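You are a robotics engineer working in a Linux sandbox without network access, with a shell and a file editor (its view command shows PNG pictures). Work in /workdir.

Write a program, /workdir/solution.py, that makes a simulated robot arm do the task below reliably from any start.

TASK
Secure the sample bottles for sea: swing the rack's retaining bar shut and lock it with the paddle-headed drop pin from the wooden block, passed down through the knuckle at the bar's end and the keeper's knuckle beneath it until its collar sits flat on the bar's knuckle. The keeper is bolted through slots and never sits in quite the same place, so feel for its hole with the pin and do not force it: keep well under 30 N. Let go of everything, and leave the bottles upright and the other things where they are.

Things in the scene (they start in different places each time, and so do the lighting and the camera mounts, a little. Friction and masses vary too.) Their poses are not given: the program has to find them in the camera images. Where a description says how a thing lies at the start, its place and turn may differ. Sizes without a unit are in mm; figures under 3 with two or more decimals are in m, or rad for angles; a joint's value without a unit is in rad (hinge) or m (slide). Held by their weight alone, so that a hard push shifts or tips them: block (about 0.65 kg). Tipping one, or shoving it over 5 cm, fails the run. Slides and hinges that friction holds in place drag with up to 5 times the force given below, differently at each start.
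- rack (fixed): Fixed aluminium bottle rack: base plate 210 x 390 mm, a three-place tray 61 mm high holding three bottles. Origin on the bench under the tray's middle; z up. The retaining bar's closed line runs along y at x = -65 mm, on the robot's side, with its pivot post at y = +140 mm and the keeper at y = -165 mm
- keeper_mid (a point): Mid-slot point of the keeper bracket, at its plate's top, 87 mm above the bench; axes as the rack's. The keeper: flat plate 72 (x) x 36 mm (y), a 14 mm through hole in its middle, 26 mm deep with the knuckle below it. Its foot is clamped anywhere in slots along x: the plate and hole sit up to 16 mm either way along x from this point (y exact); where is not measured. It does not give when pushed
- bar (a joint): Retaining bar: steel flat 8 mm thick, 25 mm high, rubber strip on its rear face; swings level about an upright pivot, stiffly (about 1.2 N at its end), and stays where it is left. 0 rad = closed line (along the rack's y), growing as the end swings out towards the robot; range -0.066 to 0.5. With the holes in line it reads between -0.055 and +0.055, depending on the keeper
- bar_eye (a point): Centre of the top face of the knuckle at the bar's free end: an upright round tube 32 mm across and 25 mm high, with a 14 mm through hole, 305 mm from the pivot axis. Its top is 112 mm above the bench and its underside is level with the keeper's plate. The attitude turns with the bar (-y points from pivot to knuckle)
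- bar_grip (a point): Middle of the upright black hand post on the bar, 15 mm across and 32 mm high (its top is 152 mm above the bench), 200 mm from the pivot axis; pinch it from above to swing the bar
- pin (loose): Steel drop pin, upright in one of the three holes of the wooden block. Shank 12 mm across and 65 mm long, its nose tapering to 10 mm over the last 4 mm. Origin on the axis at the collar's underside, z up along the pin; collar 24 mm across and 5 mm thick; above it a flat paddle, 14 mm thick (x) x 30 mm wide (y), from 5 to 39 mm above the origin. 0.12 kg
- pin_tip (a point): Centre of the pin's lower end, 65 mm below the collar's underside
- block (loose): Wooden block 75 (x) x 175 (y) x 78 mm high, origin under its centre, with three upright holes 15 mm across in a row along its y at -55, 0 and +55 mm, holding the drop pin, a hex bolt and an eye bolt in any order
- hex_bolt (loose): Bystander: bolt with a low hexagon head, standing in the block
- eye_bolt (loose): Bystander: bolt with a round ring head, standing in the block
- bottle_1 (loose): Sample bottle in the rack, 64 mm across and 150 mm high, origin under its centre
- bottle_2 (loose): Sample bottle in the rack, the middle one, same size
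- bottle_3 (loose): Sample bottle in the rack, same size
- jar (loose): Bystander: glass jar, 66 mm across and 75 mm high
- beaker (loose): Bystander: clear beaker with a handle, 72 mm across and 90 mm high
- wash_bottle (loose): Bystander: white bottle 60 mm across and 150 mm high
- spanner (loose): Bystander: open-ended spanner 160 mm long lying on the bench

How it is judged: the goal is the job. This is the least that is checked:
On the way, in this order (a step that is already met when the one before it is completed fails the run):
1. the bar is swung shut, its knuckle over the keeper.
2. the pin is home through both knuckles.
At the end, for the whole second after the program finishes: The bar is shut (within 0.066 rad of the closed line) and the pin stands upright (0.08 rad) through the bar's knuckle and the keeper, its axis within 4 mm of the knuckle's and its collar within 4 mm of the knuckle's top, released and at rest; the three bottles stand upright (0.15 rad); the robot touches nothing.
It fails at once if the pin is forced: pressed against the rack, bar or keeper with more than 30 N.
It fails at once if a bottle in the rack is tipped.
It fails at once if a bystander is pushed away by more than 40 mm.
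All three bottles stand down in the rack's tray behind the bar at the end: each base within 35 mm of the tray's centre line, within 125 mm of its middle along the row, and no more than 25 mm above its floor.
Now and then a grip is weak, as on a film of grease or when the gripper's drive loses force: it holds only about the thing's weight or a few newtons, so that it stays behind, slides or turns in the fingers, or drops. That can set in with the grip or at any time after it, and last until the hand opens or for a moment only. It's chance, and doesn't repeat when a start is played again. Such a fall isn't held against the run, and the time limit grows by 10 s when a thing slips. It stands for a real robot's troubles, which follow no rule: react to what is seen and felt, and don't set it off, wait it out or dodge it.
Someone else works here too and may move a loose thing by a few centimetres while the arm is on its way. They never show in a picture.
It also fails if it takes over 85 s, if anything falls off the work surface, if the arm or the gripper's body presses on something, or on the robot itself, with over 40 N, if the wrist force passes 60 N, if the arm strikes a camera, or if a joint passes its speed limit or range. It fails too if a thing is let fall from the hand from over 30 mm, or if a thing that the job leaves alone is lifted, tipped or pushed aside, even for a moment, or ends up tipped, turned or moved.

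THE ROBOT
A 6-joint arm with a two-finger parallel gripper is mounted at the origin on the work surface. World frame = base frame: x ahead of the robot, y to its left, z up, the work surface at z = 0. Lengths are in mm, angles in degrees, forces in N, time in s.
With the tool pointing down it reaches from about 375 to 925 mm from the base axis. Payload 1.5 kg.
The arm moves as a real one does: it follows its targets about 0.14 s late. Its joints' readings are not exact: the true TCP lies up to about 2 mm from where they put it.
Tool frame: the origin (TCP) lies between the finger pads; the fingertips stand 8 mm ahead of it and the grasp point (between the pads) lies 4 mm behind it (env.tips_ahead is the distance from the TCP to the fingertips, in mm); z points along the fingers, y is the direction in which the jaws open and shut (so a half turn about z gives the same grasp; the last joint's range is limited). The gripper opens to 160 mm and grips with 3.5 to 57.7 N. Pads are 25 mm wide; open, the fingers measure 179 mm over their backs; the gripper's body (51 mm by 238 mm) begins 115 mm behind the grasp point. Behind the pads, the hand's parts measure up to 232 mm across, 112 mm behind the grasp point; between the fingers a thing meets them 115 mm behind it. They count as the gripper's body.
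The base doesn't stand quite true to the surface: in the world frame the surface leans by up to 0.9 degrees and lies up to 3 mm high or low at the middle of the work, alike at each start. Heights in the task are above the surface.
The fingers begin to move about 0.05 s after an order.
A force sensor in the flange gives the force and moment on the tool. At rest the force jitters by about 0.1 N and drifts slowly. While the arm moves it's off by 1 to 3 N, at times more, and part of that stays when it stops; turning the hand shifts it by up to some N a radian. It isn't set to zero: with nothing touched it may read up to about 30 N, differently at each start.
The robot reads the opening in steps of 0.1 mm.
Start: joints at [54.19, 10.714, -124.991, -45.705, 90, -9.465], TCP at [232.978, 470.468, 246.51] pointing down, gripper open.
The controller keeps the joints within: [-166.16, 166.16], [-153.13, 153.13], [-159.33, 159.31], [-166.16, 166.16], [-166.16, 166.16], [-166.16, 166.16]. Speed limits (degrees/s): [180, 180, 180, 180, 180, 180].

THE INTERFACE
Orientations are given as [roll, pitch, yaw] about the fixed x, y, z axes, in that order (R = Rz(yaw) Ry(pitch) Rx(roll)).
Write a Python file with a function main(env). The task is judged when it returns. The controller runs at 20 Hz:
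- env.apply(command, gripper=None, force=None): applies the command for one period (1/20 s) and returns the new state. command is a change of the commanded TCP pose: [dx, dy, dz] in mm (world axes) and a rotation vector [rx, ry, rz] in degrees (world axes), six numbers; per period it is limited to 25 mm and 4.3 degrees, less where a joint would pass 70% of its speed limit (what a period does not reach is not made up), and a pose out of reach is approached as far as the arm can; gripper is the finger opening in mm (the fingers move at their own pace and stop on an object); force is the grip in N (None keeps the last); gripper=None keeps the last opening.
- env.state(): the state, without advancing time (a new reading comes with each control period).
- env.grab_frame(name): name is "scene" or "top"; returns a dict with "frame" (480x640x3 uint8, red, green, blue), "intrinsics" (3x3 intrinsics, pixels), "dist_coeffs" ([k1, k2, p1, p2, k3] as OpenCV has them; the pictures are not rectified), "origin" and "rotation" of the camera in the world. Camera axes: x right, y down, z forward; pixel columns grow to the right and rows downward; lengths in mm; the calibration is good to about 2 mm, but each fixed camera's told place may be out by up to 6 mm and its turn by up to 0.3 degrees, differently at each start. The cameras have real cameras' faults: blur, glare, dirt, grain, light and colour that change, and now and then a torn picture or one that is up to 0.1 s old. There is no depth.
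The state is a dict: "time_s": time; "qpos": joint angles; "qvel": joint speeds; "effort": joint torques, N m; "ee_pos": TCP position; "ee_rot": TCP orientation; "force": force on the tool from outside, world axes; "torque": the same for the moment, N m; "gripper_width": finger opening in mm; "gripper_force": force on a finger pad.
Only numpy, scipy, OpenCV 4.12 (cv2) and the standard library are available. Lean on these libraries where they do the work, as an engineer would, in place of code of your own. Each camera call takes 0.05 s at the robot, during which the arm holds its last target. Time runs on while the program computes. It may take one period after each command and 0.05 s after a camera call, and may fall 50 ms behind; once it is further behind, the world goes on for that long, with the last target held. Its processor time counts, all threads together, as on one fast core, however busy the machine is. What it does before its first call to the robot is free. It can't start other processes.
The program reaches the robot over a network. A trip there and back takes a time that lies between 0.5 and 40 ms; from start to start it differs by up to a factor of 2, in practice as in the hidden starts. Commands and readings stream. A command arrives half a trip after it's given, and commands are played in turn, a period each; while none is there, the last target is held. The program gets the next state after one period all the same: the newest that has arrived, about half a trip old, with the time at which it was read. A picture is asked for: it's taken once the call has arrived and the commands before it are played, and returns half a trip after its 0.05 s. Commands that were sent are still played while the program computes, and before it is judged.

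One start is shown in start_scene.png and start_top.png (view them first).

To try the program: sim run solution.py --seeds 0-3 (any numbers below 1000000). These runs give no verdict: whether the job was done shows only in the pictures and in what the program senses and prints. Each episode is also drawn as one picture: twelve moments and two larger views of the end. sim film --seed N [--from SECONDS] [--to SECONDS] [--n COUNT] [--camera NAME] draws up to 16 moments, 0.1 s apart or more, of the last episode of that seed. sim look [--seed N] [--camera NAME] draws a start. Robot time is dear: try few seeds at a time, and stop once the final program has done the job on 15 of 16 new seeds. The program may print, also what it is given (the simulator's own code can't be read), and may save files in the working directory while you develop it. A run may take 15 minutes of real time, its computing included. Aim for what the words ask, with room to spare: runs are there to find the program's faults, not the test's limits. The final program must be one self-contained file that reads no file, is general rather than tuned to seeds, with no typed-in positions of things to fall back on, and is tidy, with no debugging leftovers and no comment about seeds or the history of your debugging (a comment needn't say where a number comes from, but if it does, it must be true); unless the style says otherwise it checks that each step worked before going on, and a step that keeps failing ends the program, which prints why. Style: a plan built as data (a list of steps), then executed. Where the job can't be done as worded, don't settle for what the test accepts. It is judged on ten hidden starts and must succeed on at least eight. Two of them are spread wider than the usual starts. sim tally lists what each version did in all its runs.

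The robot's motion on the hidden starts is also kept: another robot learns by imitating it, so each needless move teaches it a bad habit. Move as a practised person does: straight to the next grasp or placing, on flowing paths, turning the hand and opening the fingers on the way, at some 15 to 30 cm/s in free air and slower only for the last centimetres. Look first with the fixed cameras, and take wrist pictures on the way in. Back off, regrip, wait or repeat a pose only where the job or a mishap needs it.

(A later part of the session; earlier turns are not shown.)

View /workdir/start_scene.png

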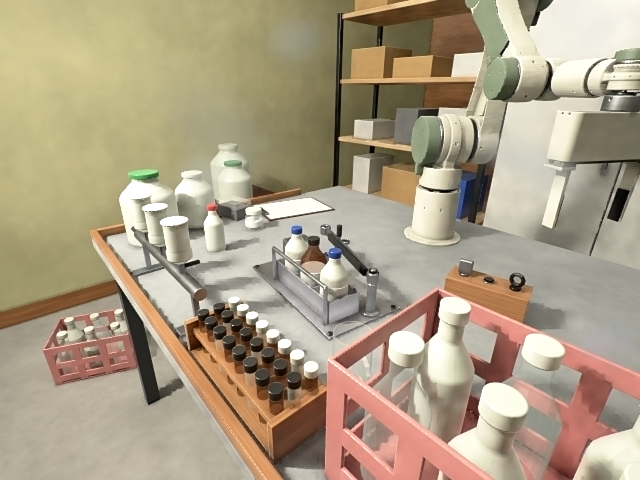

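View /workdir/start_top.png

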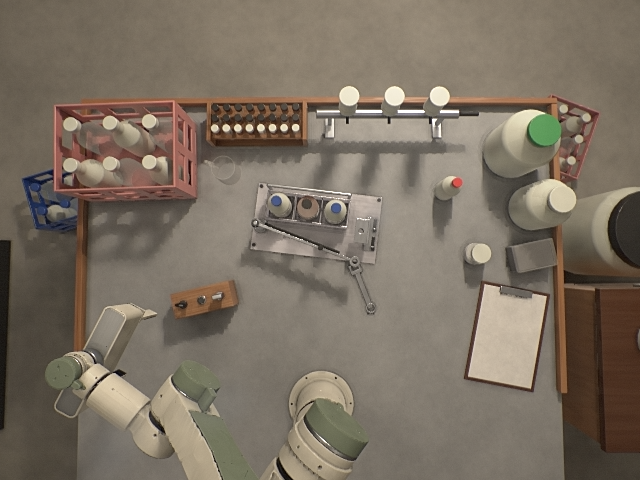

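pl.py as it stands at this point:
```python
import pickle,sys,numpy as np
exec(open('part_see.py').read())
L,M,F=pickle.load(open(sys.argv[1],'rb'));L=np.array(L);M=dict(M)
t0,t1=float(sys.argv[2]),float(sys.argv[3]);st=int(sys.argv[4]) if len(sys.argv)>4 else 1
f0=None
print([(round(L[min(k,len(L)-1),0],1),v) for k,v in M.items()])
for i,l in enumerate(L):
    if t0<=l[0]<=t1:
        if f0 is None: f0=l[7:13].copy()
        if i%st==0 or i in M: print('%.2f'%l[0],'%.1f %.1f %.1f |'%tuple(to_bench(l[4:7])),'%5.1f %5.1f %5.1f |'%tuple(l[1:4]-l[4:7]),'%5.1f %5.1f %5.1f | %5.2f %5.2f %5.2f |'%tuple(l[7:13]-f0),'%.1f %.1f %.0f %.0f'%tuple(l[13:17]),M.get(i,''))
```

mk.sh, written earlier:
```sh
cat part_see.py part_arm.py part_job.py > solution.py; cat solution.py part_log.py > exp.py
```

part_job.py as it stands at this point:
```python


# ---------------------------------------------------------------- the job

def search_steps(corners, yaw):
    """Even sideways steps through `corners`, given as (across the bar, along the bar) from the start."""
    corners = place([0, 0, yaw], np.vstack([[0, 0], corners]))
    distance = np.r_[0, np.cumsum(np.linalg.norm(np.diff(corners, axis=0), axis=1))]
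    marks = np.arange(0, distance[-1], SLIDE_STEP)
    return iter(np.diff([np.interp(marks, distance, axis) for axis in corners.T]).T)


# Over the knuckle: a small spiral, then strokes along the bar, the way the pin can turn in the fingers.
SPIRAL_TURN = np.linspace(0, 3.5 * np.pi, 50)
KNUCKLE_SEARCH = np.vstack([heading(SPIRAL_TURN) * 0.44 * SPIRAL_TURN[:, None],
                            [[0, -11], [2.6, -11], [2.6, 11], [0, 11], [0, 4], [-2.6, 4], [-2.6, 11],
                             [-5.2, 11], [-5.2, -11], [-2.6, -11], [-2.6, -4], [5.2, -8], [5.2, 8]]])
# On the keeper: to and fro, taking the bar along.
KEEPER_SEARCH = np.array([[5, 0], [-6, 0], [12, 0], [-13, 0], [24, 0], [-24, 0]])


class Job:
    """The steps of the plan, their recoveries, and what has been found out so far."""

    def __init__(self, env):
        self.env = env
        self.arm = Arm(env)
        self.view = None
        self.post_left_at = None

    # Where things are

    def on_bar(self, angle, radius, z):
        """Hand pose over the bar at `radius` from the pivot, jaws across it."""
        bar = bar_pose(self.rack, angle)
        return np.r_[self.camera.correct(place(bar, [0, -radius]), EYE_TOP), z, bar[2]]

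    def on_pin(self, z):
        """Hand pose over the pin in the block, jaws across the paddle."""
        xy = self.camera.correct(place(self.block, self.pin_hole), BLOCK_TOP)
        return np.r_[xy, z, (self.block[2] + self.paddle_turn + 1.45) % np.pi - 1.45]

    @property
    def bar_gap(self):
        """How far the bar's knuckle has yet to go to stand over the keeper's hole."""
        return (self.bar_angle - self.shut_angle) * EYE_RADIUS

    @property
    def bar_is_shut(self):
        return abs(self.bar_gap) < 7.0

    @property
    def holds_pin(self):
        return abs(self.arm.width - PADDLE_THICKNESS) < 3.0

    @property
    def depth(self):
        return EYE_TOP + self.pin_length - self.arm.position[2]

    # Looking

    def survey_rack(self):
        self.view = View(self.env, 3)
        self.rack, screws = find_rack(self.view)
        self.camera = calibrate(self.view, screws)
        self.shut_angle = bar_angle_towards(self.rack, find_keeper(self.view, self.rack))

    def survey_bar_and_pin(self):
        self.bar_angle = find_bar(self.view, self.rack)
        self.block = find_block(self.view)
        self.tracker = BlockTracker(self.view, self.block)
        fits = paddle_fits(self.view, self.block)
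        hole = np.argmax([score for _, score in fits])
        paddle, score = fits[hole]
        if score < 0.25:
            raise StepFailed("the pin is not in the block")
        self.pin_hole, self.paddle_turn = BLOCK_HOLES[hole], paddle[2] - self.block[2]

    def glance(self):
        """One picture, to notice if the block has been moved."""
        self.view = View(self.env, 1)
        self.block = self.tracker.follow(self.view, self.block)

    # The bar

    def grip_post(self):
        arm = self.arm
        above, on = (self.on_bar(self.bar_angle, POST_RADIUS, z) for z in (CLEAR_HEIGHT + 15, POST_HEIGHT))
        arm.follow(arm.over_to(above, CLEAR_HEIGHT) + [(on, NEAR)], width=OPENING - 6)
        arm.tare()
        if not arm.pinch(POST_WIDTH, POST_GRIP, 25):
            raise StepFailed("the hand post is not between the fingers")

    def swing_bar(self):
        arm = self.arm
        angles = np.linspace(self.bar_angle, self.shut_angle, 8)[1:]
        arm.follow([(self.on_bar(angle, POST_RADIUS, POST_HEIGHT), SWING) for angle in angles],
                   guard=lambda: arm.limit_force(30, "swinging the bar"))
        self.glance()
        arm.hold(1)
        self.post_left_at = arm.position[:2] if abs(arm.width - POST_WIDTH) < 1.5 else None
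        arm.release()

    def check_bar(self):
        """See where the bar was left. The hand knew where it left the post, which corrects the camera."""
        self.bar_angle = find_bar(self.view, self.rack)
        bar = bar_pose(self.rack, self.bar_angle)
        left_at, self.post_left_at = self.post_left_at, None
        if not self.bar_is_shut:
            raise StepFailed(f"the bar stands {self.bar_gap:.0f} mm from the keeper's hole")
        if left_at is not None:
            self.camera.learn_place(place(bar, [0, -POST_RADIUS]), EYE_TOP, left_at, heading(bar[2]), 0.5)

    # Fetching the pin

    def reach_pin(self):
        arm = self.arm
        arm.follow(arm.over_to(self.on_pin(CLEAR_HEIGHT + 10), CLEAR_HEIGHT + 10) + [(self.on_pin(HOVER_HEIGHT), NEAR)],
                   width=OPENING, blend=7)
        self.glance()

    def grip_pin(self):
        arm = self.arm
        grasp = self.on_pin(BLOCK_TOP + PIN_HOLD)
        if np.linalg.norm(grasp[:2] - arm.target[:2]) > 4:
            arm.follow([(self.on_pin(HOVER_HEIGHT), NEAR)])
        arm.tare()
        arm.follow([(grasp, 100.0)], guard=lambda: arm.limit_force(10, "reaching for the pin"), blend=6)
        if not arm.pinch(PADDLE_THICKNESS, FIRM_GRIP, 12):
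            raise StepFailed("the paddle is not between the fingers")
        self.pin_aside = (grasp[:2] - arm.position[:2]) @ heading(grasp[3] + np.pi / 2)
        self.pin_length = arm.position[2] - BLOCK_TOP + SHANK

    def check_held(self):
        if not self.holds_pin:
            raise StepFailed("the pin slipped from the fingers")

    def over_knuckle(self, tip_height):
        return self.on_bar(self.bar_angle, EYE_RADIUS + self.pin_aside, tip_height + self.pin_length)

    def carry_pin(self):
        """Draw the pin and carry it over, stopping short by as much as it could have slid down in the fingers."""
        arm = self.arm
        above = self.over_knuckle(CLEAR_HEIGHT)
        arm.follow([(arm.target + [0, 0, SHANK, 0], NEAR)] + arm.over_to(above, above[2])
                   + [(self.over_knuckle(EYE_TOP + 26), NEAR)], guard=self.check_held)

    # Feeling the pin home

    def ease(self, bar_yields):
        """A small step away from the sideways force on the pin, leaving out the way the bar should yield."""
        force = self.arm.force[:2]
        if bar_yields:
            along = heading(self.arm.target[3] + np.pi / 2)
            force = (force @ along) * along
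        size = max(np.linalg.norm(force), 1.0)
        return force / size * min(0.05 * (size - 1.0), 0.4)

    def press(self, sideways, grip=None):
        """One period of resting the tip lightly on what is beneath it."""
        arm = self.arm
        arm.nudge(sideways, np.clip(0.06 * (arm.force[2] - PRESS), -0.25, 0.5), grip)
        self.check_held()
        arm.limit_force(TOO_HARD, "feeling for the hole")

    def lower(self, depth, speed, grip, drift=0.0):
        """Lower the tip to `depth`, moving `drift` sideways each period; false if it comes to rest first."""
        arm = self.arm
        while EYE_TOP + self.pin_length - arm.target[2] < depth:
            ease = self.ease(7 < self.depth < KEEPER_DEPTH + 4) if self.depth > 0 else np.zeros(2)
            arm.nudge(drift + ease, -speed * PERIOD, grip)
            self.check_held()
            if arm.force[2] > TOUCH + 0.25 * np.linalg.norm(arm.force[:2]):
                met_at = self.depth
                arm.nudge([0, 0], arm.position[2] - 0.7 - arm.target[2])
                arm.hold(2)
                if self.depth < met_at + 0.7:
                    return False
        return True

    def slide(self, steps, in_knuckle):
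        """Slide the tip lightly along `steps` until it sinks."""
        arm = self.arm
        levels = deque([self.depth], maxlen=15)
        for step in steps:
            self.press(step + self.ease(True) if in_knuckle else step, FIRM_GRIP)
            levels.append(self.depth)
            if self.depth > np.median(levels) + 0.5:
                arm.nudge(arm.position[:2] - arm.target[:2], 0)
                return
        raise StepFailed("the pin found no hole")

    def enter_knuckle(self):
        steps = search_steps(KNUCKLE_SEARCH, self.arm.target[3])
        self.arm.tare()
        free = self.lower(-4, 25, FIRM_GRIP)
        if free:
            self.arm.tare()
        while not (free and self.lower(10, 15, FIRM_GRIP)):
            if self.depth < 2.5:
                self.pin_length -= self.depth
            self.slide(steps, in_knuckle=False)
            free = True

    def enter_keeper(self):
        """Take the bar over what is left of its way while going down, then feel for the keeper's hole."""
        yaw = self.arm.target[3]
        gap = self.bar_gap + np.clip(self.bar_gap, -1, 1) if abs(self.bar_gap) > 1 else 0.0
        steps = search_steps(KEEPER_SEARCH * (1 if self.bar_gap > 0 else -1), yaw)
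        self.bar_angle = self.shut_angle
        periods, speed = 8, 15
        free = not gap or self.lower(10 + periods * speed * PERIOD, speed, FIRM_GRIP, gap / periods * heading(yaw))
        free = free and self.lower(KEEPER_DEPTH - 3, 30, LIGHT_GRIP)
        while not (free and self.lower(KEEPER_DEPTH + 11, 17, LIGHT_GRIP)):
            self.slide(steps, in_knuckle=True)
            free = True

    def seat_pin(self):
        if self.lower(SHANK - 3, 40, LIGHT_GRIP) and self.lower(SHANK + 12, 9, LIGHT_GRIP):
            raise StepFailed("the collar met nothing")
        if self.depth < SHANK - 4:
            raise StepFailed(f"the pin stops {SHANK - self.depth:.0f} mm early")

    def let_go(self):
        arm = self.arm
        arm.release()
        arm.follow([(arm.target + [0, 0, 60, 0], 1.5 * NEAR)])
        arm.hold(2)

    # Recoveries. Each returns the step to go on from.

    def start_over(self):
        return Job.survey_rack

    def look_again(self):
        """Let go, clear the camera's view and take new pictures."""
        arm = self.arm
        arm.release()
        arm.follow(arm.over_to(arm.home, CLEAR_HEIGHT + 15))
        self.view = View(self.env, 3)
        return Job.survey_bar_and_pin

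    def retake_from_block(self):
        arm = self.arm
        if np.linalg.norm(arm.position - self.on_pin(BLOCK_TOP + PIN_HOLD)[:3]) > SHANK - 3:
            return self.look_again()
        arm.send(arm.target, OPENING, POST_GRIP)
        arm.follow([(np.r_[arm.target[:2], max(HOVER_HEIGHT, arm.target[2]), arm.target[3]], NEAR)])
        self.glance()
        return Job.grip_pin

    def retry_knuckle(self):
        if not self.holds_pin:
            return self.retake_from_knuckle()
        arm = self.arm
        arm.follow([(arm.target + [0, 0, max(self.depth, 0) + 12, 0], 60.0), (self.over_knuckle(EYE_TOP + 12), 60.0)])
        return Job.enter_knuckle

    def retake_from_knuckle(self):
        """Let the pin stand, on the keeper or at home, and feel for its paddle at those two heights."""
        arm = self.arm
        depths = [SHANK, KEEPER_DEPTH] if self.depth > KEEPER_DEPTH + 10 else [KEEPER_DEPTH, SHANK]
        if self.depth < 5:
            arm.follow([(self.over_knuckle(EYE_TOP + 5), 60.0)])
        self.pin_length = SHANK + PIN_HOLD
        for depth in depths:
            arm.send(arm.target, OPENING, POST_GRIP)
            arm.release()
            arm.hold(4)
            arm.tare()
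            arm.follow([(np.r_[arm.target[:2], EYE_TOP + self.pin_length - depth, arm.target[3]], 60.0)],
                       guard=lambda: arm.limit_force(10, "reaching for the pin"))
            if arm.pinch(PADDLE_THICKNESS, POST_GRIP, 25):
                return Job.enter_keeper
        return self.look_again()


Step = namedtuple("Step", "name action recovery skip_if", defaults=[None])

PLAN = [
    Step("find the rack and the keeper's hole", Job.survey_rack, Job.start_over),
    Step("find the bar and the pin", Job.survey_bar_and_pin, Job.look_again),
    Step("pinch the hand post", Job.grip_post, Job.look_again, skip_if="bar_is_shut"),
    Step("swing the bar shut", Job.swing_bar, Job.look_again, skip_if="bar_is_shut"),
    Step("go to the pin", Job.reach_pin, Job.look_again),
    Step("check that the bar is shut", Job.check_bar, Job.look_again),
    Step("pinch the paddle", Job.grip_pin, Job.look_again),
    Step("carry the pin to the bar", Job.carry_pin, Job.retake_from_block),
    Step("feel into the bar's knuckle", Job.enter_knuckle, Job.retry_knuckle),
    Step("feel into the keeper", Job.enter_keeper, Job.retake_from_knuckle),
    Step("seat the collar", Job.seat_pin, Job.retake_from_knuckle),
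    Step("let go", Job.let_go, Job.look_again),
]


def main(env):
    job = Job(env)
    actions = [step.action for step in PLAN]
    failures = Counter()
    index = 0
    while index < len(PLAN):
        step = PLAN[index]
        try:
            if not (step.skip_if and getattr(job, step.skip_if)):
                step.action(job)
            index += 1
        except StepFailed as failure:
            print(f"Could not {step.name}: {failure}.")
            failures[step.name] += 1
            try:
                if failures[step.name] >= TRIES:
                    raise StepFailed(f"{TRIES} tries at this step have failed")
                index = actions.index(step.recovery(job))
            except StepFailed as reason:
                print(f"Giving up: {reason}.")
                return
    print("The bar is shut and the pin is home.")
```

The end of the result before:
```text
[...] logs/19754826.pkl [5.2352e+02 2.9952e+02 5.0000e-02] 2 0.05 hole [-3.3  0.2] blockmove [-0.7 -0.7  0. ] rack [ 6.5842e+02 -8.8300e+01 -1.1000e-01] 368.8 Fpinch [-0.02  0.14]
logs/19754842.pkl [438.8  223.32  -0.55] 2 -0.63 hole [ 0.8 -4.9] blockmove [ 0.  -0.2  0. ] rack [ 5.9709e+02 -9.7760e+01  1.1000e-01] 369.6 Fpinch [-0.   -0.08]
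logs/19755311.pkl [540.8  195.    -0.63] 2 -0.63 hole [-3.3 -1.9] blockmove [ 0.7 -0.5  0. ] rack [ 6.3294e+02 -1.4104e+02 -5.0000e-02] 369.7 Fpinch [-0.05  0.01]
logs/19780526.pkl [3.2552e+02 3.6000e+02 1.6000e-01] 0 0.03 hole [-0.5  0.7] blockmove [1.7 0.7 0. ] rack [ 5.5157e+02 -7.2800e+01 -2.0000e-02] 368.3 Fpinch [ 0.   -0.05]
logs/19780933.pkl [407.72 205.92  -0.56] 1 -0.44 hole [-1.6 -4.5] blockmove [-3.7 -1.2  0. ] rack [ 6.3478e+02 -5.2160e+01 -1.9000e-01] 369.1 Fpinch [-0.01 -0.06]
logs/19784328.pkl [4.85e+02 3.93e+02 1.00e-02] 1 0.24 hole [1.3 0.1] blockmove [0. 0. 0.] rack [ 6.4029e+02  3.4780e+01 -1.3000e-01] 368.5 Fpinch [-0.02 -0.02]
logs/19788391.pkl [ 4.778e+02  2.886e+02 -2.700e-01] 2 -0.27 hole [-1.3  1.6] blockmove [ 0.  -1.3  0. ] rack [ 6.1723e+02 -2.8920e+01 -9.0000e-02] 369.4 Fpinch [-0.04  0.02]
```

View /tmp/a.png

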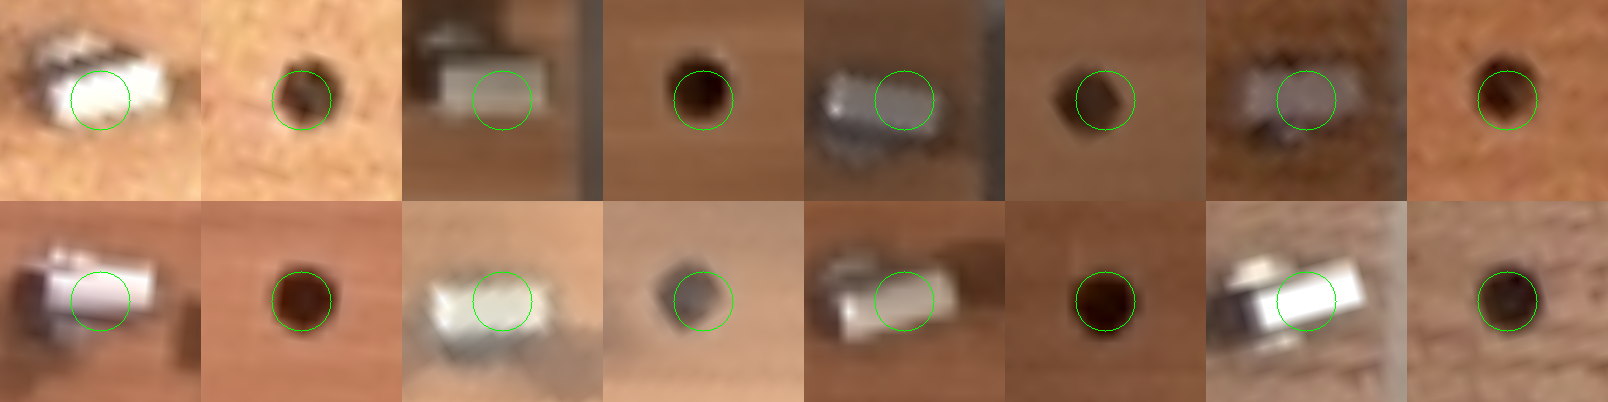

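```bash
cd /workdir; python3 - <<'E'
s=open('part_job.py').read()
a=s.index("        yaw = self.arm.target[3]\n        gap"); b=s.index("        free = free and self.lower(KEEPER_DEPTH - 3")
s=s[:a]+'''        yaw = self.arm.target[3]
        play = np.clip((self.arm.target - self.over_knuckle(0))[:2] @ heading(yaw), -1.5, 1.5)
        lag = np.sign(self.bar_gap) if abs(self.bar_gap) > 1 else 0.0
        way = self.bar_gap + lag - play
        steps = search_steps(KEEPER_SEARCH * (1 if way > 0 else -1), yaw)
        self.bar_angle = self.shut_angle
        periods, speed = 9, 16
        free = self.lower(10 + periods * speed * PERIOD, speed, FIRM_GRIP, way / periods * heading(yaw))
'''+s[b:]
s=s.replace('''    def seat_pin(self):
''','''    def seat_pin(self):
        """Lower until the collar lands. In the light grip the pin may creep down, so that comes a little early."""
''').replace("self.depth < SHANK - 4:","self.depth < SHANK - 9:")
open('part_job.py','w').write(s)
E
sh mk.sh
cat > f1.py <<'E'

_n={}
def FAULT(s,g):
    # pin stays behind on the first lift; later it slides down ~12 mm; 
    k=sum(m[1]=='carry_pin' for m in s.M)
    if s.step=='carry_pin' and k==1 and s.job.arm.position[2]<130: return [15.5,g[1]]
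    if s.step=='grip_pin' and k==1 and 'z' not in _n:
        _n['z']=1
    return g
_gp=Job.grip_pin
def _grip(j):
    global PIN_HOLD
    k=sum(m[1]=='carry_pin' for m in j.env.M)
    if k==1: PIN_HOLD+=SLID
    _gp(j)
    if k==1: PIN_HOLD-=SLID; j.pin_length-=SLID
Job.grip_pin=_grip
PLAN=[s._replace(action=_grip) if s.name=='pinch the paddle' else s for s in PLAN]
SLID=14
E
cat > f2.py <<'E'

_n={}
def FAULT(s,g):
    # pin is lost while in the holes
    if s.step=='enter_keeper' and s.job.depth>31 and 'a' not in _n: _n['a']=len(s.L)
    if s.step=='seat_pin' and s.job.depth>38 and 'b' not in _n: _n['b']=len(s.L)
    if 'b' in _n and len(s.L)-_n['b']<5 and s.step=='seat_pin': return [20,g[1]]
    return g
E
cat > f3.py <<'E'

_cp=Job.carry_pin
def _carry(j):
    j.pin_aside+=8; _cp(j)
_ek=Job.enter_keeper
def _keep(j):
    j.shut_angle+=0.025; _ek(j)
PLAN=[s._replace(action=_carry) if s.name.startswith('carry') else s._replace(action=_keep) if s.name=='feel into the keeper' else s for s in PLAN]
Job.enter_keeper=_keep
E
for k in 1 2 3; do cat exp.py f$k.py > e$k.py; done; rm logs/*
(sim run e1.py --seeds 6,7; sim run e2.py --seeds 9; sim run e3.py --seeds 10,13) 2>&1| grep -v drawn | sed 's/peaks.*limit)://'
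```

```text
seed 6: ran (23.38 s, 0.07 s of it while the program computed)
   {'wrist_N': 13.41, 'joint_speed': 0.27}
  printed:
    logs/19905469.pkl
    Could not carry the pin to the bar: the pin slipped from the fingers.
    Could not seat the collar: the pin stops 12 mm early.
      gap 1.8 | knuckle [-0.  -0.2] | keeper [ 2.6 -0.3] | keeper [ 1.5 -0.5] | seat 65.2 dlen -0.3
    The bar is shut and the pin is home.
seed 7: ran (23.79 s, 0.09 s of it while the program computed)
   {'wrist_N': 13.49, 'joint_speed': 0.21}
  printed:
    logs/19905079.pkl
    Could not carry the pin to the bar: the pin slipped from the fingers.
      gap 2.8 (slide d0.0 1.5s) | knuckle [2.2 2.5] | keeper [4.3 2.4] | seat 64.4 dlen 13.2
    The bar is shut and the pin is home.
2 run
seed 9: ran (21.21 s, 0.08 s of it while the program computed)
   {'wrist_N': 9.71, 'joint_speed': 0.25}
  printed:
    logs/19933017.pkl
    Could not seat the collar: the pin slipped from the fingers.
      gap 1.4 | knuckle [ 0.  -0.6] | keeper [ 2.2 -0.5] | keeper [ 1.1 -1. ] | seat 65.2 dlen -0.3
    The bar is shut and the pin is home.
1 run
seed 10: ran (89.67 s, 0.07 s of it while the program computed)
   {'wrist_N': 10.33, 'joint_speed': 0.45}
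  printed:
    logs/19955637.pkl
    Could not feel into the keeper: the pin found no hole.
    Could not feel into the keeper: the pin found no hole.
    Could not seat the collar: the collar met nothing.
    Could not pinch the paddle: the paddle is not between the fingers.
    Could not pinch the paddle: the paddle is not between the fingers.
    Could not pinch the paddle: the paddle is not between the fingers.
    Giving up: 3 tries at this step have failed.
seed 13: ran (45.31 s, 0.13 s of it while the program computed)
   {'wrist_N': 11.92, 'joint_speed': 0.25}
  printed:
    logs/19955319.pkl
    Could not feel into the keeper: the pin found no hole.
    Could not find the bar and the pin: the pin is not in the block.
    Could not find the bar and the pin: the pin is not in the block.
    Could not find the bar and the pin: the pin is not in the block.
    Giving up: 3 tries at this step have failed.
2 run
```

```bash
cd /workdir; python3 pl.py logs/19955319.pkl 13.5 32 3 | cut -c1-330;  python3 pl.py logs/19955637.pkl 14 26 4 | cut -c1-530; ls -t pics | head -3
```

```text
[(np.float64(0.3), 'grip_post'), (np.float64(3.6), 'swing_bar'), (np.float64(4.8), 'reach_pin'), (np.float64(7.4), 'grip_pin'), (np.float64(8.5), 'carry_pin'), (np.float64(12.2), 'enter_knuckle'), (np.float64(18.6), 'enter_keeper'), (np.float64(42.7), 'survey_bar_and_pin'), (np.float64(43.3), 'survey_bar_and_pin'), (np.float64(4
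13.64 518.1 -196.9 194.7 |  -1.6   1.0  -0.7 |  -1.1   0.7   5.2 |  0.20  0.34  0.00 | 13.8 40.0 0 40 
13.79 518.1 -196.9 194.8 |  -1.4   1.3  -0.5 |   1.3  -0.4   1.8 | -0.21 -0.36  0.00 | 13.8 40.0 0 40 
13.94 517.3 -196.5 194.8 |  -1.5   1.4  -0.3 |   1.0  -0.6   2.2 | -0.20 -0.35 -0.01 | 13.8 40.0 0 40 
14.09 516.2 -195.9 194.8 |  -1.2  -0.3  -0.2 |   0.5  -0.3   0.7 | -0.18 -0.28  0.00 | 13.8 40.0 0 40 
14.24 515.7 -195.7 194.8 |  -0.3  -1.7  -0.3 |   1.3  -0.1   1.0 |  0.00 -0.29 -0.00 | 13.8 40.0 0 40 
14.39 515.5 -196.3 194.8 |   1.1  -1.7  -0.1 |   0.6   1.1   2.2 |  0.27 -0.11  0.01 | 13.8 40.0 0 40 
14.54 516.3 -197.6 194.8 |   1.6  -0.2   0.2 |  -0.0   1.1   1.9 |  0.21  0.11  0.00 | 13.8 40.0 0 40 
14.69 517.3 -198.3 194.8 |   1.6   1.4   0.3 |  -0.3   0.7   1.4 |  0.13  0.15  0.01 | 13.8 40.0 0 40 
14.84 518.0 -198.0 194.8 |   1.3   2.3   0.4 |  -0.2  -1.0   0.3 | -0.24  0.01  0.00 | 13.8 40.0 0 40 
14.99 518.8 -196.3 194.8 |   0.4   1.9   0.2 |  -0.0  -0.7  -0.3 | -0.22 -0.04 -0.01 | 13.8 40.0 0 40 
15.14 519.2 -194.9 194.8 |  -0.8   1.6   0.0 |   0.4  -0.6   0.6 | -0.28 -0.10  0.00 | 13.8 40.0 0 40 
15.29 518.7 -193.5 194.8 |  -1.4   0.9   0.0 |   1.1  -0.6   0.7 | -0.25 -0.23  0.00 | 13.8 40.0 0 40 
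15.44 517.5 -192.4 194.8 |  -1.5   0.1  -0.0 |   0.9  -0.4   0.4 | -0.18 -0.29  0.01 | 13.8 40.0 0 40 
15.59 516.3 -191.7 194.8 |  -1.6  -0.9  -0.1 |   1.1  -0.6   0.5 | -0.18 -0.29  0.01 | 13.8 40.0 0 40 
15.74 515.2 -191.6 194.8 |  -1.7  -1.8  -0.2 |   1.3   0.1   0.8 |  0.04 -0.34  0.01 | 13.8 40.0 0 40 
15.89 514.1 -192.6 194.8 |  -1.4  -1.9  -0.1 |   1.2   0.8   1.8 |  0.19 -0.27  0.02 | 13.8 40.0 0 40 
16.04 513.0 -194.1 194.8 |  -0.7  -1.6   0.0 |   1.1   0.9   2.3 |  0.22 -0.25  0.00 | 13.8 40.0 0 40 
16.19 512.3 -195.6 194.8 |   0.0  -1.5   0.2 |   0.9   1.0   1.3 |  0.21 -0.20  0.01 | 13.8 40.0 0 40 
16.34 511.9 -196.8 194.8 |   0.9  -1.6   0.3 |   0.5   1.0   1.0 |  0.20 -0.17 -0.00 | 13.8 40.0 0 40 
16.49 512.0 -198.2 194.8 |   1.6  -1.2   0.2 |   0.2   1.2  -0.5 |  0.11 -0.04  0.00 | 13.8 40.0 0 40 
16.64 513.1 -199.5 194.8 |   1.6  -0.7  -0.1 |   0.2   0.8  -0.2 |  0.07  0.03  0.01 | 13.8 40.0 0 40 
16.79 514.5 -200.5 194.8 |   1.3  -0.3  -0.2 |  -0.0   0.6   0.5 |  0.06  0.10  0.00 | 13.8 40.0 0 40 
16.94 515.7 -201.1 194.8 |  -0.1  -1.0  -0.2 |   0.1   0.8   1.3 |  0.09  0.12  0.00 | 13.8 40.0 0 40 
17.09 515.9 -201.9 194.8 |  -0.5  -1.6  -0.2 |   0.3   1.2   0.7 |  0.22 -0.12 -0.00 | 13.8 40.0 0 40 
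17.24 515.7 -203.3 194.8 |  -0.5  -1.5  -0.2 |   0.2   1.2   1.4 |  0.20 -0.14 -0.00 | 13.8 40.0 0 40 
17.39 515.5 -204.7 194.7 |  -0.4  -1.5  -0.1 |   0.6   1.3   1.2 |  0.21 -0.15 -0.00 | 13.8 40.0 0 40 
17.54 515.1 -206.1 194.7 |   0.5  -0.8   0.0 |   0.5   0.9   1.0 |  0.20 -0.16 -0.00 | 13.8 40.0 0 40 
17.69 515.4 -207.0 194.5 |   1.6  -0.1   0.2 |  -0.4   1.1   1.1 |  0.16  0.04 -0.00 | 13.8 40.0 0 40 
17.84 516.0 -207.7 194.0 |   1.6   1.3   0.6 |  -0.4  -0.4  -3.2 | -0.19 -0.11 -0.01 | 13.8 40.0 0 40 
17.99 515.9 -207.7 193.6 |   0.1   0.1  -0.5 |   0.0  -0.5  -3.4 | -0.29 -0.04 -0.00 | 13.8 40.0 0 40 
18.14 516.2 -207.7 193.3 |  -0.2   0.1  -2.4 |   0.4  -1.0  -2.8 | -0.36 -0.07 -0.01 | 13.8 40.0 0 40 
18.29 516.0 -207.7 190.9 |  -0.0   0.0  -2.3 |   0.0  -0.9  -3.2 | -0.45 -0.05 -0.01 | 13.8 40.0 0 40 
18.44 516.3 -208.1 189.0 |  -0.3   0.4  -2.6 |   0.5  -0.9  -3.4 | -0.59 -0.09 -0.01 | 13.8 40.0 0 40 
18.59 515.7 -208.1 186.2 |   0.3   0.3  -2.1 |  -0.2  -1.9  -3.1 | -0.66 -0.01  0.00 | 13.8 40.0 0 40 
18.64 515.8 -208.1 185.5 |  -0.9   0.4  -2.2 |   0.4  -2.0  -2.4 | -0.69 -0.01  0.01 | 13.8 40.0 0 40 enter_keeper
18.74 515.6 -208.2 184.2 |  -2.8   0.6  -2.4 |   0.5  -2.2  -2.7 | -0.71 -0.09  0.00 | 13.8 40.0 0 40 
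18.89 512.7 -207.8 181.8 |  -3.1   0.4  -2.4 |   0.4  -2.2  -2.6 | -0.74 -0.08  0.02 | 13.8 40.0 0 40 
19.04 509.6 -207.4 179.4 |  -3.1   0.3  -2.4 |   0.8  -2.6  -3.1 | -0.70 -0.08  0.01 | 13.8 40.0 0 40 
19.19 506.9 -206.2 176.4 |  -0.5  -0.9  -3.9 |   0.0  -0.1  -2.9 | -0.20 -0.01  0.01 | 14.0 6.0 0 6 
19.34 506.6 -206.3 172.3 |  -0.2  -0.9  -2.4 |   0.4   0.5  -3.0 | -0.04 -0.10  0.00 | 14.0 6.0 0 6 
19.49 506.8 -206.8 169.9 |  -0.4  -0.3  -2.5 |  -0.3   0.4   1.0 |  0.04  0.03  0.00 | 14.0 6.0 0 6 
19.64 507.9 -207.7 169.8 |  -1.5   0.5  -0.7 |  -0.5   0.7   3.2 |  0.14  0.12  0.00 | 14.0 6.0 0 6 
19.79 507.6 -207.6 169.8 |  -2.6   0.6  -0.4 |   1.4   0.3   0.9 | -0.08 -0.33  0.00 | 13.8 40.0 0 40 
19.94 505.9 -207.3 169.8 |  -2.1   0.5  -0.4 |   1.3   0.2   1.3 | -0.09 -0.34 -0.00 | 13.8 40.0 0 40 
20.09 504.2 -207.0 169.8 |  -1.8   0.4  -0.3 |   1.3  -0.3   2.4 | -0.10 -0.39  0.01 | 13.8 40.0 0 40 
20.24 502.7 -206.7 169.8 |  -0.8   0.2   0.0 |   1.5  -0.2   2.2 | -0.10 -0.40  0.01 | 13.8 40.0 0 40 
20.39 501.9 -206.6 169.8 |   1.3  -0.2   0.2 |   1.2  -0.0   2.1 | -0.04 -0.27  0.00 | 13.8 40.0 0 40 
20.54 502.2 -206.7 169.8 |   2.4  -0.2   0.4 |   0.2   0.8   1.7 |  0.18  0.11  0.01 | 13.8 40.0 0 40 
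20.69 503.4 -207.4 169.8 |   2.4   0.3   0.4 |  -0.2  -0.0   0.2 | -0.01  0.08  0.00 | 13.8 40.0 0 40 
20.84 505.1 -207.5 169.8 |   2.1   0.2   0.2 |  -0.1  -0.0  -0.6 | -0.04  0.06 -0.00 | 13.8 40.0 0 40 
20.99 506.9 -207.5 169.8 |   1.7  -0.0  -0.0 |  -0.2   0.1  -0.3 | -0.03  0.07  0.00 | 13.8 40.0 0 40 
21.14 508.5 -207.6 169.8 |   1.4  -0.1  -0.2 |  -0.5   0.1   0.5 | -0.02  0.10 -0.01 | 13.8 40.0 0 40 
21.29 510.0 -207.8 169.8 |   1.2  -0.0  -0.2 |  -0.4   0.5   1.0 |  0.00  0.13 -0.01 | 13.8 40.0 0 40 
21.44 511.4 -208.0 169.8 |   0.8   0.0  -0.1 |  -0.6   0.1   1.6 | -0.02  0.17 -0.01 | 13.8 40.0 0 40 
21.59 512.0 -208.1 169.8 |  -1.2   0.3   0.0 |  -0.4   0.0   1.0 | -0.10  0.03 -0.00 | 13.8 40.0 0 40 
21.74 511.7 -207.8 169.8 |  -2.2   0.2   0.1 |   0.8  -1.0   1.3 | -0.24 -0.29 -0.01 | 13.8 40.0 0 40 
21.89 510.0 -207.1 169.8 |  -1.9  -0.3   0.1 |   1.4  -1.1   1.0 | -0.31 -0.32 -0.01 | 13.8 40.0 0 40 
22.04 508.4 -206.9 169.8 |  -1.6  -0.4   0.1 |   1.5  -0.4   0.8 | -0.17 -0.31  0.00 | 13.8 40.0 0 40 
22.19 506.9 -206.7 169.8 |  -1.5  -0.3   0.1 |   1.8  -0.3   0.7 | -0.05 -0.31  0.03 | 13.8 40.0 0 40 
22.34 505.5 -206.7 169.8 |  -1.4  -0.2   0.1 |   1.4  -0.0   0.7 | -0.04 -0.31  0.01 | 13.8 40.0 0 40 
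22.49 504.1 -206.7 169.8 |  -1.3  -0.0   0.1 |   1.3   0.1   0.6 | -0.05 -0.30  0.01 | 13.8 40.0 0 40 
22.64 502.7 -206.6 169.8 |  -1.3   0.1  -0.0 |   1.2  -0.1   0.1 | -0.06 -0.30  0.01 | 13.8 40.0 0 40 
22.79 501.5 -206.5 169.8 |  -1.3   0.2  -0.2 |   1.4   0.0   0.3 | -0.06 -0.31  0.02 | 13.8 40.0 0 40 
22.94 500.3 -206.4 169.8 |  -1.5   0.3  -0.2 |   1.7   0.2   0.8 | -0.06 -0.32  0.00 | 13.8 40.0 0 40 
23.09 499.0 -206.2 169.8 |  -1.5   0.3  -0.2 |   1.6   0.1   0.9 | -0.07 -0.33  0.00 | 13.8 40.0 0 40 
23.24 497.6 -206.1 169.8 |  -1.5   0.3  -0.2 |   1.2  -0.0   1.1 | -0.06 -0.36  0.00 | 13.8 40.0 0 40 
23.39 496.3 -205.9 169.8 |  -1.5   0.3  -0.2 |   1.6   0.0   1.1 | -0.08 -0.36  0.01 | 13.8 40.0 0 40 
23.54 495.1 -205.7 169.8 |   0.6  -0.0  -0.1 |   1.3  -0.0   1.9 | -0.08 -0.35 -0.00 | 13.8 40.0 0 40 
23.69 495.1 -205.7 169.8 |   1.8  -0.2   0.1 |   0.5   0.2   1.7 |  0.05 -0.12  0.00 | 13.8 40.0 0 40 
23.84 496.0 -206.4 169.8 |   2.3   0.3   0.3 |  -0.6   0.3   1.1 |  0.08  0.11  0.00 | 13.8 40.0 0 40 
23.99 497.5 -206.6 169.8 |   2.1   0.4   0.2 |  -0.5  -0.0   0.1 | -0.04  0.10 -0.01 | 13.8 40.0 0 40 
24.14 499.1 -206.6 169.8 |   1.8   0.1   0.1 |  -0.8   0.0   0.0 | -0.04  0.10 -0.01 | 13.8 40.0 0 40 
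24.29 500.8 -206.6 169.8 |   1.5  -0.0  -0.1 |  -0.8   0.6   0.3 | -0.02  0.11 -0.01 | 13.8 40.0 0 40 
24.44 502.3 -206.7 169.8 |   1.3  -0.1  -0.1 |  -0.8   0.2   1.0 | -0.02  0.14 -0.01 | 13.8 40.0 0 40 
24.59 503.8 -206.9 169.8 |   1.2  -0.1  -0.1 |  -0.9  -0.0   1.0 |  0.00  0.15 -0.01 | 13.8 40.0 0 40 
24.74 505.1 -207.1 169.8 |   1.3  -0.1  -0.0 |  -0.8  -0.2   1.3 | -0.00  0.16 -0.01 | 13.8 40.0 0 40 
24.89 506.4 -207.2 169.8 |   1.3  -0.1   0.0 |  -1.0   0.0   1.5 |  0.00  0.15 -0.01 | 13.8 40.0 0 40 
25.04 507.6 -207.4 169.8 |   1.4  -0.2   0.1 |  -1.0   0.2   1.3 | -0.02  0.14 -0.01 | 13.8 40.0 0 40 
25.19 508.9 -207.5 169.8 |   1.4  -0.3   0.2 |  -0.7  -0.2   1.2 | -0.01  0.14 -0.02 | 13.8 40.0 0 40 
25.34 510.2 -207.6 169.8 |   1.4  -0.3   0.2 |  -0.6   0.2   0.5 | -0.02  0.11 -0.01 | 13.8 40.0 0 40 
25.49 511.6 -207.8 169.8 |   1.4  -0.3   0.1 |  -0.5  -0.1   0.3 | -0.01  0.10  0.00 | 13.8 40.0 0 40 
25.64 513.0 -208.0 169.8 |   1.4  -0.3  -0.0 |  -0.6  -0.4   0.3 | -0.01  0.10 -0.00 | 13.8 40.0 0 40 
25.79 514.4 -208.3 169.8 |   1.3  -0.2  -0.1 |  -0.6   0.2   0.9 | -0.01  0.11 -0.02 | 13.8 40.0 0 40 
25.94 515.8 -208.5 169.8 |   1.2  -0.2  -0.0 |  -0.5   0.5   1.1 | -0.00  0.13 -0.01 | 13.8 40.0 0 40 
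26.09 517.1 -208.7 169.8 |   1.3  -0.2  -0.0 |  -0.8   0.3   1.0 | -0.01  0.14 -0.01 | 13.8 40.0 0 40 
26.24 518.4 -208.9 169.8 |   0.5  -0.1  -0.0 |  -0.6   0.1   0.8 | -0.01  0.14  0.01 | 13.8 40.0 0 40 
26.39 518.9 -209.0 169.8 |  -1.4   0.2  -0.0 |  -0.4   0.2   0.6 | -0.07 -0.00 -0.01 | 13.8 40.0 0 40 
26.54 518.4 -208.6 169.8 |  -2.2   0.0   0.0 |   1.3  -0.5   1.0 | -0.20 -0.31 -0.00 | 13.8 40.0 0 40 
26.69 516.8 -208.1 169.8 |  -1.9  -0.3   0.0 |   1.0  -0.8   0.6 | -0.25 -0.32 -0.00 | 13.8 40.0 0 40 
26.84 515.2 -207.9 169.8 |  -1.6  -0.3   0.0 |   0.9  -0.1   0.9 | -0.15 -0.32 -0.00 | 13.8 40.0 0 40 
26.99 513.7 -207.8 169.8 |  -1.5  -0.2   0.0 |   1.3  -0.1   0.9 | -0.06 -0.33  0.01 | 13.8 40.0 0 40 
27.14 512.2 -207.8 169.8 |  -1.4  -0.0   0.1 |   1.2   0.1   1.2 | -0.03 -0.32  0.01 | 13.8 40.0 0 40 
27.29 510.8 -207.7 169.8 |  -1.3   0.1   0.1 |   1.6  -0.1   0.5 | -0.06 -0.31  0.01 | 13.8 40.0 0 40 
27.44 509.4 -207.6 169.8 |  -1.2   0.1   0.0 |   1.5  -0.2   0.9 | -0.07 -0.31  0.01 | 13.8 40.0 0 40 
27.59 508.1 -207.4 169.8 |  -1.3   0.2   0.0 |   1.2  -0.3   0.5 | -0.07 -0.30  0.01 | 13.8 40.0 0 40 
27.74 506.8 -207.3 169.8 |  -1.3   0.2  -0.1 |   1.3   0.1   0.3 | -0.07 -0.30  0.01 | 13.8 40.0 0 40 
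27.89 505.6 -207.1 169.8 |  -1.4   0.2  -0.1 |   1.6   0.1   0.7 | -0.06 -0.31  0.01 | 13.8 40.0 0 40 
28.04 504.3 -207.0 169.8 |  -1.4   0.2  -0.1 |   1.3   0.3   0.8 | -0.07 -0.32  0.01 | 13.8 40.0 0 40 
28.19 503.0 -206.8 169.8 |  -1.4   0.3  -0.1 |   1.0  -0.5   1.0 | -0.08 -0.33  0.00 | 13.8 40.0 0 40 
28.34 501.6 -206.6 169.8 |  -1.4   0.3  -0.1 |   1.4  -0.2   1.1 | -0.08 -0.35  0.01 | 13.8 40.0 0 40 
28.49 500.2 -206.4 169.8 |  -1.4   0.2  -0.0 |   1.3  -0.2   1.1 | -0.09 -0.35 -0.00 | 13.8 40.0 0 40 
28.64 498.8 -206.2 169.8 |  -1.3   0.2   0.0 |   1.1  -0.2   1.2 | -0.08 -0.34  0.01 | 13.8 40.0 0 40 
28.79 497.4 -205.9 169.8 |  -1.3   0.2   0.1 |   1.5  -0.6   0.6 | -0.08 -0.33  0.02 | 13.8 40.0 0 40 
28.94 496.1 -205.7 169.8 |  -1.2   0.2   0.1 |   1.7  -0.2   0.9 | -0.07 -0.32  0.01 | 13.8 40.0 0 40 
29.09 494.7 -205.6 169.8 |  -1.3   0.2   0.0 |   1.6  -0.5   0.6 | -0.07 -0.31  0.01 | 13.8 40.0 0 40 
29.24 493.4 -205.4 169.8 |  -1.3   0.2  -0.0 |   1.2  -0.2   0.5 | -0.06 -0.31  0.01 | 13.8 40.0 0 40 
29.39 492.1 -205.2 169.8 |  -1.3   0.2  -0.1 |   1.6  -0.4   0.2 | -0.06 -0.32  0.01 | 13.8 40.0 0 40 
29.54 490.9 -205.1 169.8 |  -1.4   0.2  -0.2 |   1.5  -0.4   0.5 | -0.05 -0.33  0.02 | 13.8 40.0 0 40 
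29.69 489.6 -204.9 169.8 |  -1.5   0.3  -0.2 |   1.6  -0.4   1.1 | -0.07 -0.35  0.02 | 13.8 40.0 0 40 
29.84 488.3 -204.7 169.8 |  -1.5   0.3  -0.1 |   1.5  -0.2   1.1 | -0.06 -0.36  0.01 | 13.8 40.0 0 40 
29.99 486.9 -204.5 169.8 |  -1.4   0.2  -0.0 |   1.4   0.0   1.8 | -0.08 -0.35  0.01 | 13.8 40.0 0 40 
30.14 485.4 -204.3 169.8 |  -1.3   0.2   0.1 |   1.5  -0.3   0.8 | -0.08 -0.35  0.01 | 13.8 40.0 0 40 
30.29 484.0 -204.0 169.8 |  -1.2   0.1   0.1 |   1.3  -0.2   0.6 | -0.07 -0.33  0.01 | 13.8 40.0 0 40 
30.44 482.9 -203.9 169.8 |   0.9  -0.2   0.1 |   1.3  -0.3   0.8 | -0.07 -0.31  0.01 | 13.8 40.0 0 40 
30.59 483.0 -203.9 169.8 |   2.1  -0.3   0.1 |   0.2   0.6   1.2 |  0.16  0.09  0.01 | 13.8 40.0 0 40 
30.74 484.3 -204.8 169.8 |   2.2   0.4   0.1 |  -0.0  -0.1   0.1 |  0.02  0.07  0.01 | 13.8 40.0 0 40 
30.89 486.0 -205.0 169.8 |   1.8   0.4  -0.1 |  -0.6   0.0   0.0 | -0.04  0.10 -0.01 | 13.8 40.0 0 40 
31.04 487.7 -205.1 169.8 |   1.5   0.3  -0.2 |  -0.7  -0.3   1.1 | -0.04  0.15 -0.00 | 13.8 40.0 0 40 
31.19 489.2 -205.1 169.8 |   1.3   0.1  -0.1 |  -0.5  -0.3   1.5 | -0.05  0.16  0.01 | 13.8 40.0 0 40 
31.34 490.6 -205.1 169.8 |   1.3  -0.0   0.0 |  -0.8  -0.2   1.7 | -0.05  0.16 -0.00 | 13.8 40.0 0 40 
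31.49 491.9 -205.2 169.8 |   1.3  -0.2   0.1 |  -0.8  -0.2   1.2 | -0.03  0.15 -0.01 | 13.8 40.0 0 40 
31.64 493.1 -205.3 169.8 |   1.4  -0.3   0.2 |  -0.5  -0.4   1.0 | -0.03  0.14 -0.00 | 13.8 40.0 0 40 
31.79 494.4 -205.4 169.8 |   1.4  -0.3   0.2 |  -0.5  -0.1   0.5 | -0.01  0.11  0.00 | 13.8 40.0 0 40 
31.94 495.8 -205.6 169.8 |   1.4  -0.3   0.1 |  -0.6   0.1   0.6 | -0.01  0.11  0.01 | 13.8 40.0 0 40 
[(np.float64(0.3), 'grip_post'), (np.float64(3.8), 'swing_bar'), (np.float64(5.0), 'reach_pin'), (np.float64(7.7), 'grip_pin'), (np.float64(8.8), 'carry_pin'), (np.float64(12.7), 'enter_knuckle'), (np.float64(18.7), 'enter_keeper'), (np.float64(36.9), 'enter_keeper'), (np.float64(54.8), 'enter_keeper'), (np.float64(57.6), 'seat_pin'), (np.float64(67.1), 'grip_post'), (np.float64(70.6), 'swing_bar'), (np.float64(71.4), 'reach_pin'), (np.float64(74.1), 'grip_pin'), (np.float64(78.1), 'reach_pin'), (np.float64(80.4), 'grip_pin'
14.04 473.7 -246.7 194.7 |  -0.9   0.8  -0.6 |   0.0   0.0   0.0 |  0.00  0.00  0.00 | 13.8 39.9 0 40 
14.24 474.0 -246.8 194.7 |  -1.1   1.6  -0.4 |   2.7  -1.5  -2.9 | -0.44 -0.68 -0.00 | 13.8 39.9 0 40 
14.44 472.9 -246.0 194.7 |  -1.5   0.2  -0.3 |   2.3  -1.2  -3.6 | -0.45 -0.62 -0.00 | 13.8 39.9 0 40 
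14.64 472.2 -245.8 194.7 |  -0.3  -1.7  -0.3 |   2.8  -0.4  -2.3 | -0.18 -0.70 -0.01 | 13.8 39.9 0 40 
14.84 472.2 -246.9 194.7 |   1.3  -1.1   0.1 |   1.6   0.7  -1.5 |  0.08 -0.33  0.01 | 13.8 39.9 0 40 
15.04 473.0 -247.8 194.7 |   2.1   0.7   0.5 |   1.2   0.1  -2.6 | -0.03 -0.22  0.00 | 13.8 39.9 0 40 
15.24 474.1 -247.2 194.8 |   1.5   1.8   0.5 |   1.2  -1.1  -5.4 | -0.44 -0.35 -0.00 | 13.8 39.9 0 40 
15.44 475.2 -245.2 194.8 |  -0.2   1.5   0.0 |   1.3  -1.0  -5.4 | -0.42 -0.35  0.00 | 13.8 39.9 0 40 
15.64 475.2 -243.9 194.7 |  -1.5   1.2  -0.3 |   1.7  -1.9  -3.7 | -0.52 -0.50 -0.02 | 13.8 39.9 0 40 
15.84 473.8 -242.5 194.7 |  -1.8   0.0  -0.3 |   2.7  -1.7  -3.8 | -0.46 -0.63 -0.00 | 13.8 39.9 0 40 
16.04 472.4 -241.7 194.7 |  -2.1  -1.4  -0.3 |   3.0  -1.5  -2.8 | -0.34 -0.74  0.00 | 13.8 39.9 0 40 
16.24 470.7 -242.6 194.7 |  -1.5  -1.8  -0.0 |   3.1  -0.2  -1.6 | -0.03 -0.70 -0.00 | 13.8 39.9 0 40 
16.44 469.0 -244.6 194.7 |  -0.4  -1.5   0.3 |   2.7   0.1  -2.7 | -0.03 -0.57  0.01 | 13.8 39.9 0 40 
16.64 468.2 -246.1 194.7 |   0.7  -1.7   0.5 |   2.4   0.3  -2.3 | -0.00 -0.55  0.01 | 13.8 39.9 0 40 
16.84 468.1 -248.0 194.8 |   1.8  -1.3   0.4 |   1.5  -0.2  -5.6 | -0.20 -0.38  0.00 | 13.8 39.9 0 40 
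17.04 469.7 -249.8 194.8 |   1.7  -0.6  -0.1 |   1.2  -0.4  -5.4 | -0.23 -0.31  0.00 | 13.8 39.9 0 40 
17.24 471.7 -251.1 194.7 |   0.8  -0.2  -0.3 |   0.7  -0.4  -3.5 | -0.17 -0.22 -0.00 | 13.8 39.9 0 40 
17.44 472.8 -251.8 194.7 |  -0.4  -1.3  -0.3 |   0.8  -0.3  -2.5 | -0.08 -0.18 -0.01 | 13.8 39.9 0 40 
17.64 473.0 -253.1 194.7 |  -0.6  -1.8  -0.1 |   1.5   0.4  -3.3 |  0.00 -0.46 -0.00 | 13.8 39.9 0 40 
17.84 472.5 -255.1 194.6 |  -0.3  -1.6   0.0 |   2.3   0.2  -3.8 | -0.04 -0.50  0.01 | 13.8 39.9 0 40 
18.04 471.3 -256.3 193.2 |  -0.0  -0.0   1.2 |   1.7  -0.7  -7.8 | -0.32 -0.40 -0.00 | 13.8 39.9 0 40 
18.24 471.3 -256.6 193.2 |  -0.0   0.3  -1.8 |   1.4  -1.0  -7.5 | -0.30 -0.39 -0.00 | 13.8 39.9 0 40 
18.44 471.2 -256.4 190.7 |  -0.0   0.1  -2.3 |   1.4  -0.4  -6.8 | -0.29 -0.42 -0.00 | 13.8 39.9 0 40 
18.64 471.2 -256.6 187.6 |   0.1   0.3  -2.3 |   1.4  -1.7  -7.7 | -0.47 -0.42 -0.02 | 13.8 39.9 0 40 
18.74 471.2 -256.6 186.2 |  -0.9   0.4  -2.3 |   1.7  -1.5  -7.4 | -0.50 -0.42 -0.02 | 13.8 39.9 0 40 enter_keeper
18.84 471.0 -256.6 184.7 |  -2.5   0.4  -2.5 |   1.9  -1.7  -7.6 | -0.54 -0.46 -0.02 | 13.8 39.9 0 40 
19.04 467.5 -256.4 181.5 |  -2.7   0.4  -2.5 |   1.9  -1.8  -7.3 | -0.66 -0.45 -0.01 | 13.8 39.9 0 40 
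19.24 463.9 -255.6 178.0 |  -0.9  -0.3  -3.6 |   1.7  -1.2  -7.0 | -0.34 -0.37  0.01 | 14.0 6.0 0 6 
19.44 463.3 -255.6 172.8 |  -0.2  -0.3  -3.1 |   2.1  -0.7  -7.0 | -0.31 -0.43 -0.00 | 14.0 6.0 0 6 
19.64 464.0 -256.5 169.7 |  -1.0   0.6  -3.4 |   0.1   0.1   0.0 |  0.01 -0.01 -0.01 | 14.0 6.0 0 6 
19.84 464.5 -257.1 169.7 |  -1.9   1.2  -0.3 |   2.3  -1.6  -2.8 | -0.52 -0.64 -0.02 | 13.8 39.9 0 40 
20.04 462.9 -256.3 169.7 |  -2.1   0.5  -0.4 |   2.2  -1.4  -4.2 | -0.38 -0.64 -0.01 | 13.8 39.9 0 40 
20.24 460.9 -255.9 169.6 |  -1.9   0.2  -0.4 |   2.9  -1.3  -1.6 | -0.35 -0.76 -0.01 | 13.8 39.9 0 40 
20.44 458.8 -255.8 169.6 |   0.0   0.0   0.0 |   2.7  -1.2  -1.7 | -0.34 -0.77  0.00 | 13.8 39.9 0 40 
20.64 458.6 -255.8 169.6 |   2.0  -0.0   0.4 |   2.6  -0.7  -2.5 | -0.21 -0.57 -0.01 | 13.8 39.9 0 40 
20.84 459.8 -256.2 169.7 |   2.7   0.3   0.5 |   1.0  -1.1  -4.3 | -0.28 -0.20 -0.00 | 13.8 39.9 0 40 
21.04 462.2 -256.0 169.7 |   2.1   0.0   0.3 |   1.4  -1.2  -5.2 | -0.33 -0.29 -0.01 | 13.8 39.9 0 40 
21.24 464.3 -256.3 169.7 |   1.8   0.2  -0.1 |   0.3  -1.3  -4.4 | -0.38 -0.08 -0.01 | 13.8 39.9 0 40 
21.44 466.2 -256.9 169.7 |   1.7   0.7  -0.2 |   0.2  -1.8  -4.7 | -0.69  0.01 -0.00 | 13.8 39.9 0 40 
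21.64 468.3 -257.0 169.7 |   0.1   0.7  -0.5 |  -0.2  -2.9  -3.8 | -0.95 -0.03 -0.01 | 13.8 39.9 0 40 
21.84 468.7 -257.0 169.7 |  -2.1   0.5  -0.5 |   0.6  -3.7  -2.8 | -1.15 -0.13 -0.02 | 13.8 39.9 0 40 
22.04 467.3 -256.9 169.7 |  -2.5  -0.2  -0.6 |   3.0  -5.3  -4.0 | -1.63 -0.87 -0.02 | 13.8 39.9 0 40 
22.24 465.3 -256.8 169.6 |  -2.4  -0.7  -0.4 |   3.0  -3.5  -0.9 | -1.05 -0.79 -0.02 | 13.8 39.9 0 40 
22.44 463.5 -256.3 169.6 |  -2.4  -1.3   0.3 |   3.1  -1.8  -1.2 | -0.60 -0.74  0.00 | 13.8 39.9 0 40 
22.64 461.2 -255.8 169.7 |  -1.9  -1.7   0.7 |   3.3  -1.1  -2.5 | -0.26 -0.73 -0.01 | 13.8 39.9 0 40 
22.84 458.6 -256.4 169.7 |  -1.1  -1.0   0.8 |   2.5  -0.7  -4.0 | -0.23 -0.65 -0.00 | 13.8 39.9 0 40 
23.04 456.4 -256.8 169.7 |  -0.7  -0.5   0.5 |   2.4  -0.6  -5.0 | -0.27 -0.57  0.01 | 13.8 39.9 0 40 
23.24 454.8 -257.0 169.7 |  -0.9  -0.2   0.1 |   2.5  -0.9  -5.7 | -0.28 -0.53  0.01 | 13.8 39.9 0 40 
23.44 453.5 -257.2 169.7 |  -1.4   0.0  -0.4 |   2.3  -0.6  -5.1 | -0.28 -0.56 -0.00 | 13.8 39.9 0 40 
23.64 452.1 -257.4 169.6 |  -0.5   0.2  -0.6 |   2.9  -1.1  -3.5 | -0.27 -0.65  0.01 | 13.8 39.9 0 40 
23.84 451.9 -257.4 169.6 |   1.5   0.2  -0.6 |   2.4  -0.3  -2.9 | -0.12 -0.50  0.01 | 13.8 39.9 0 40 
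24.04 453.2 -258.3 169.6 |   2.0   1.0  -0.1 |   0.6  -0.5  -1.3 | -0.10 -0.05  0.00 | 13.8 39.9 0 40 
24.24 454.7 -258.3 169.6 |   2.3   0.9   0.2 |   0.7  -1.4  -3.7 | -0.41 -0.19  0.00 | 13.8 39.9 0 40 
24.44 457.1 -257.6 169.7 |   1.7   0.1   0.1 |   0.7  -0.8  -3.3 | -0.34 -0.19 -0.01 | 13.8 39.9 0 40 
24.64 459.1 -257.5 169.7 |   1.5  -0.1   0.1 |   1.1  -0.8  -3.5 | -0.32 -0.18 -0.01 | 13.8 39.9 0 40 
24.84 461.0 -257.5 169.7 |   1.4  -0.2   0.1 |   1.0  -0.8  -3.8 | -0.30 -0.20 -0.01 | 13.8 39.9 0 40 
25.04 462.8 -257.6 169.7 |   1.4  -0.1   0.0 |   0.6  -1.1  -3.5 | -0.29 -0.19 -0.01 | 13.8 39.9 0 40 
25.24 464.7 -257.8 169.7 |   1.3  -0.1  -0.1 |   0.7  -0.7  -3.9 | -0.28 -0.17 -0.01 | 13.8 39.9 0 40 
25.44 466.5 -258.0 169.7 |   1.3   0.0  -0.1 |   0.6  -1.1  -3.1 | -0.26 -0.14 -0.01 | 13.8 39.9 0 40 
25.64 468.3 -258.1 169.7 |   1.3   0.1  -0.0 |   0.7  -0.9  -3.3 | -0.29 -0.12 -0.01 | 13.8 39.9 0 40 
25.84 470.0 -258.1 169.7 |   1.4  -0.0   0.1 |   0.7  -0.7  -3.0 | -0.31 -0.13 -0.02 | 13.8 39.9 0 40 
film_47_13.png
film_47_10.png
film_45_9.png
```

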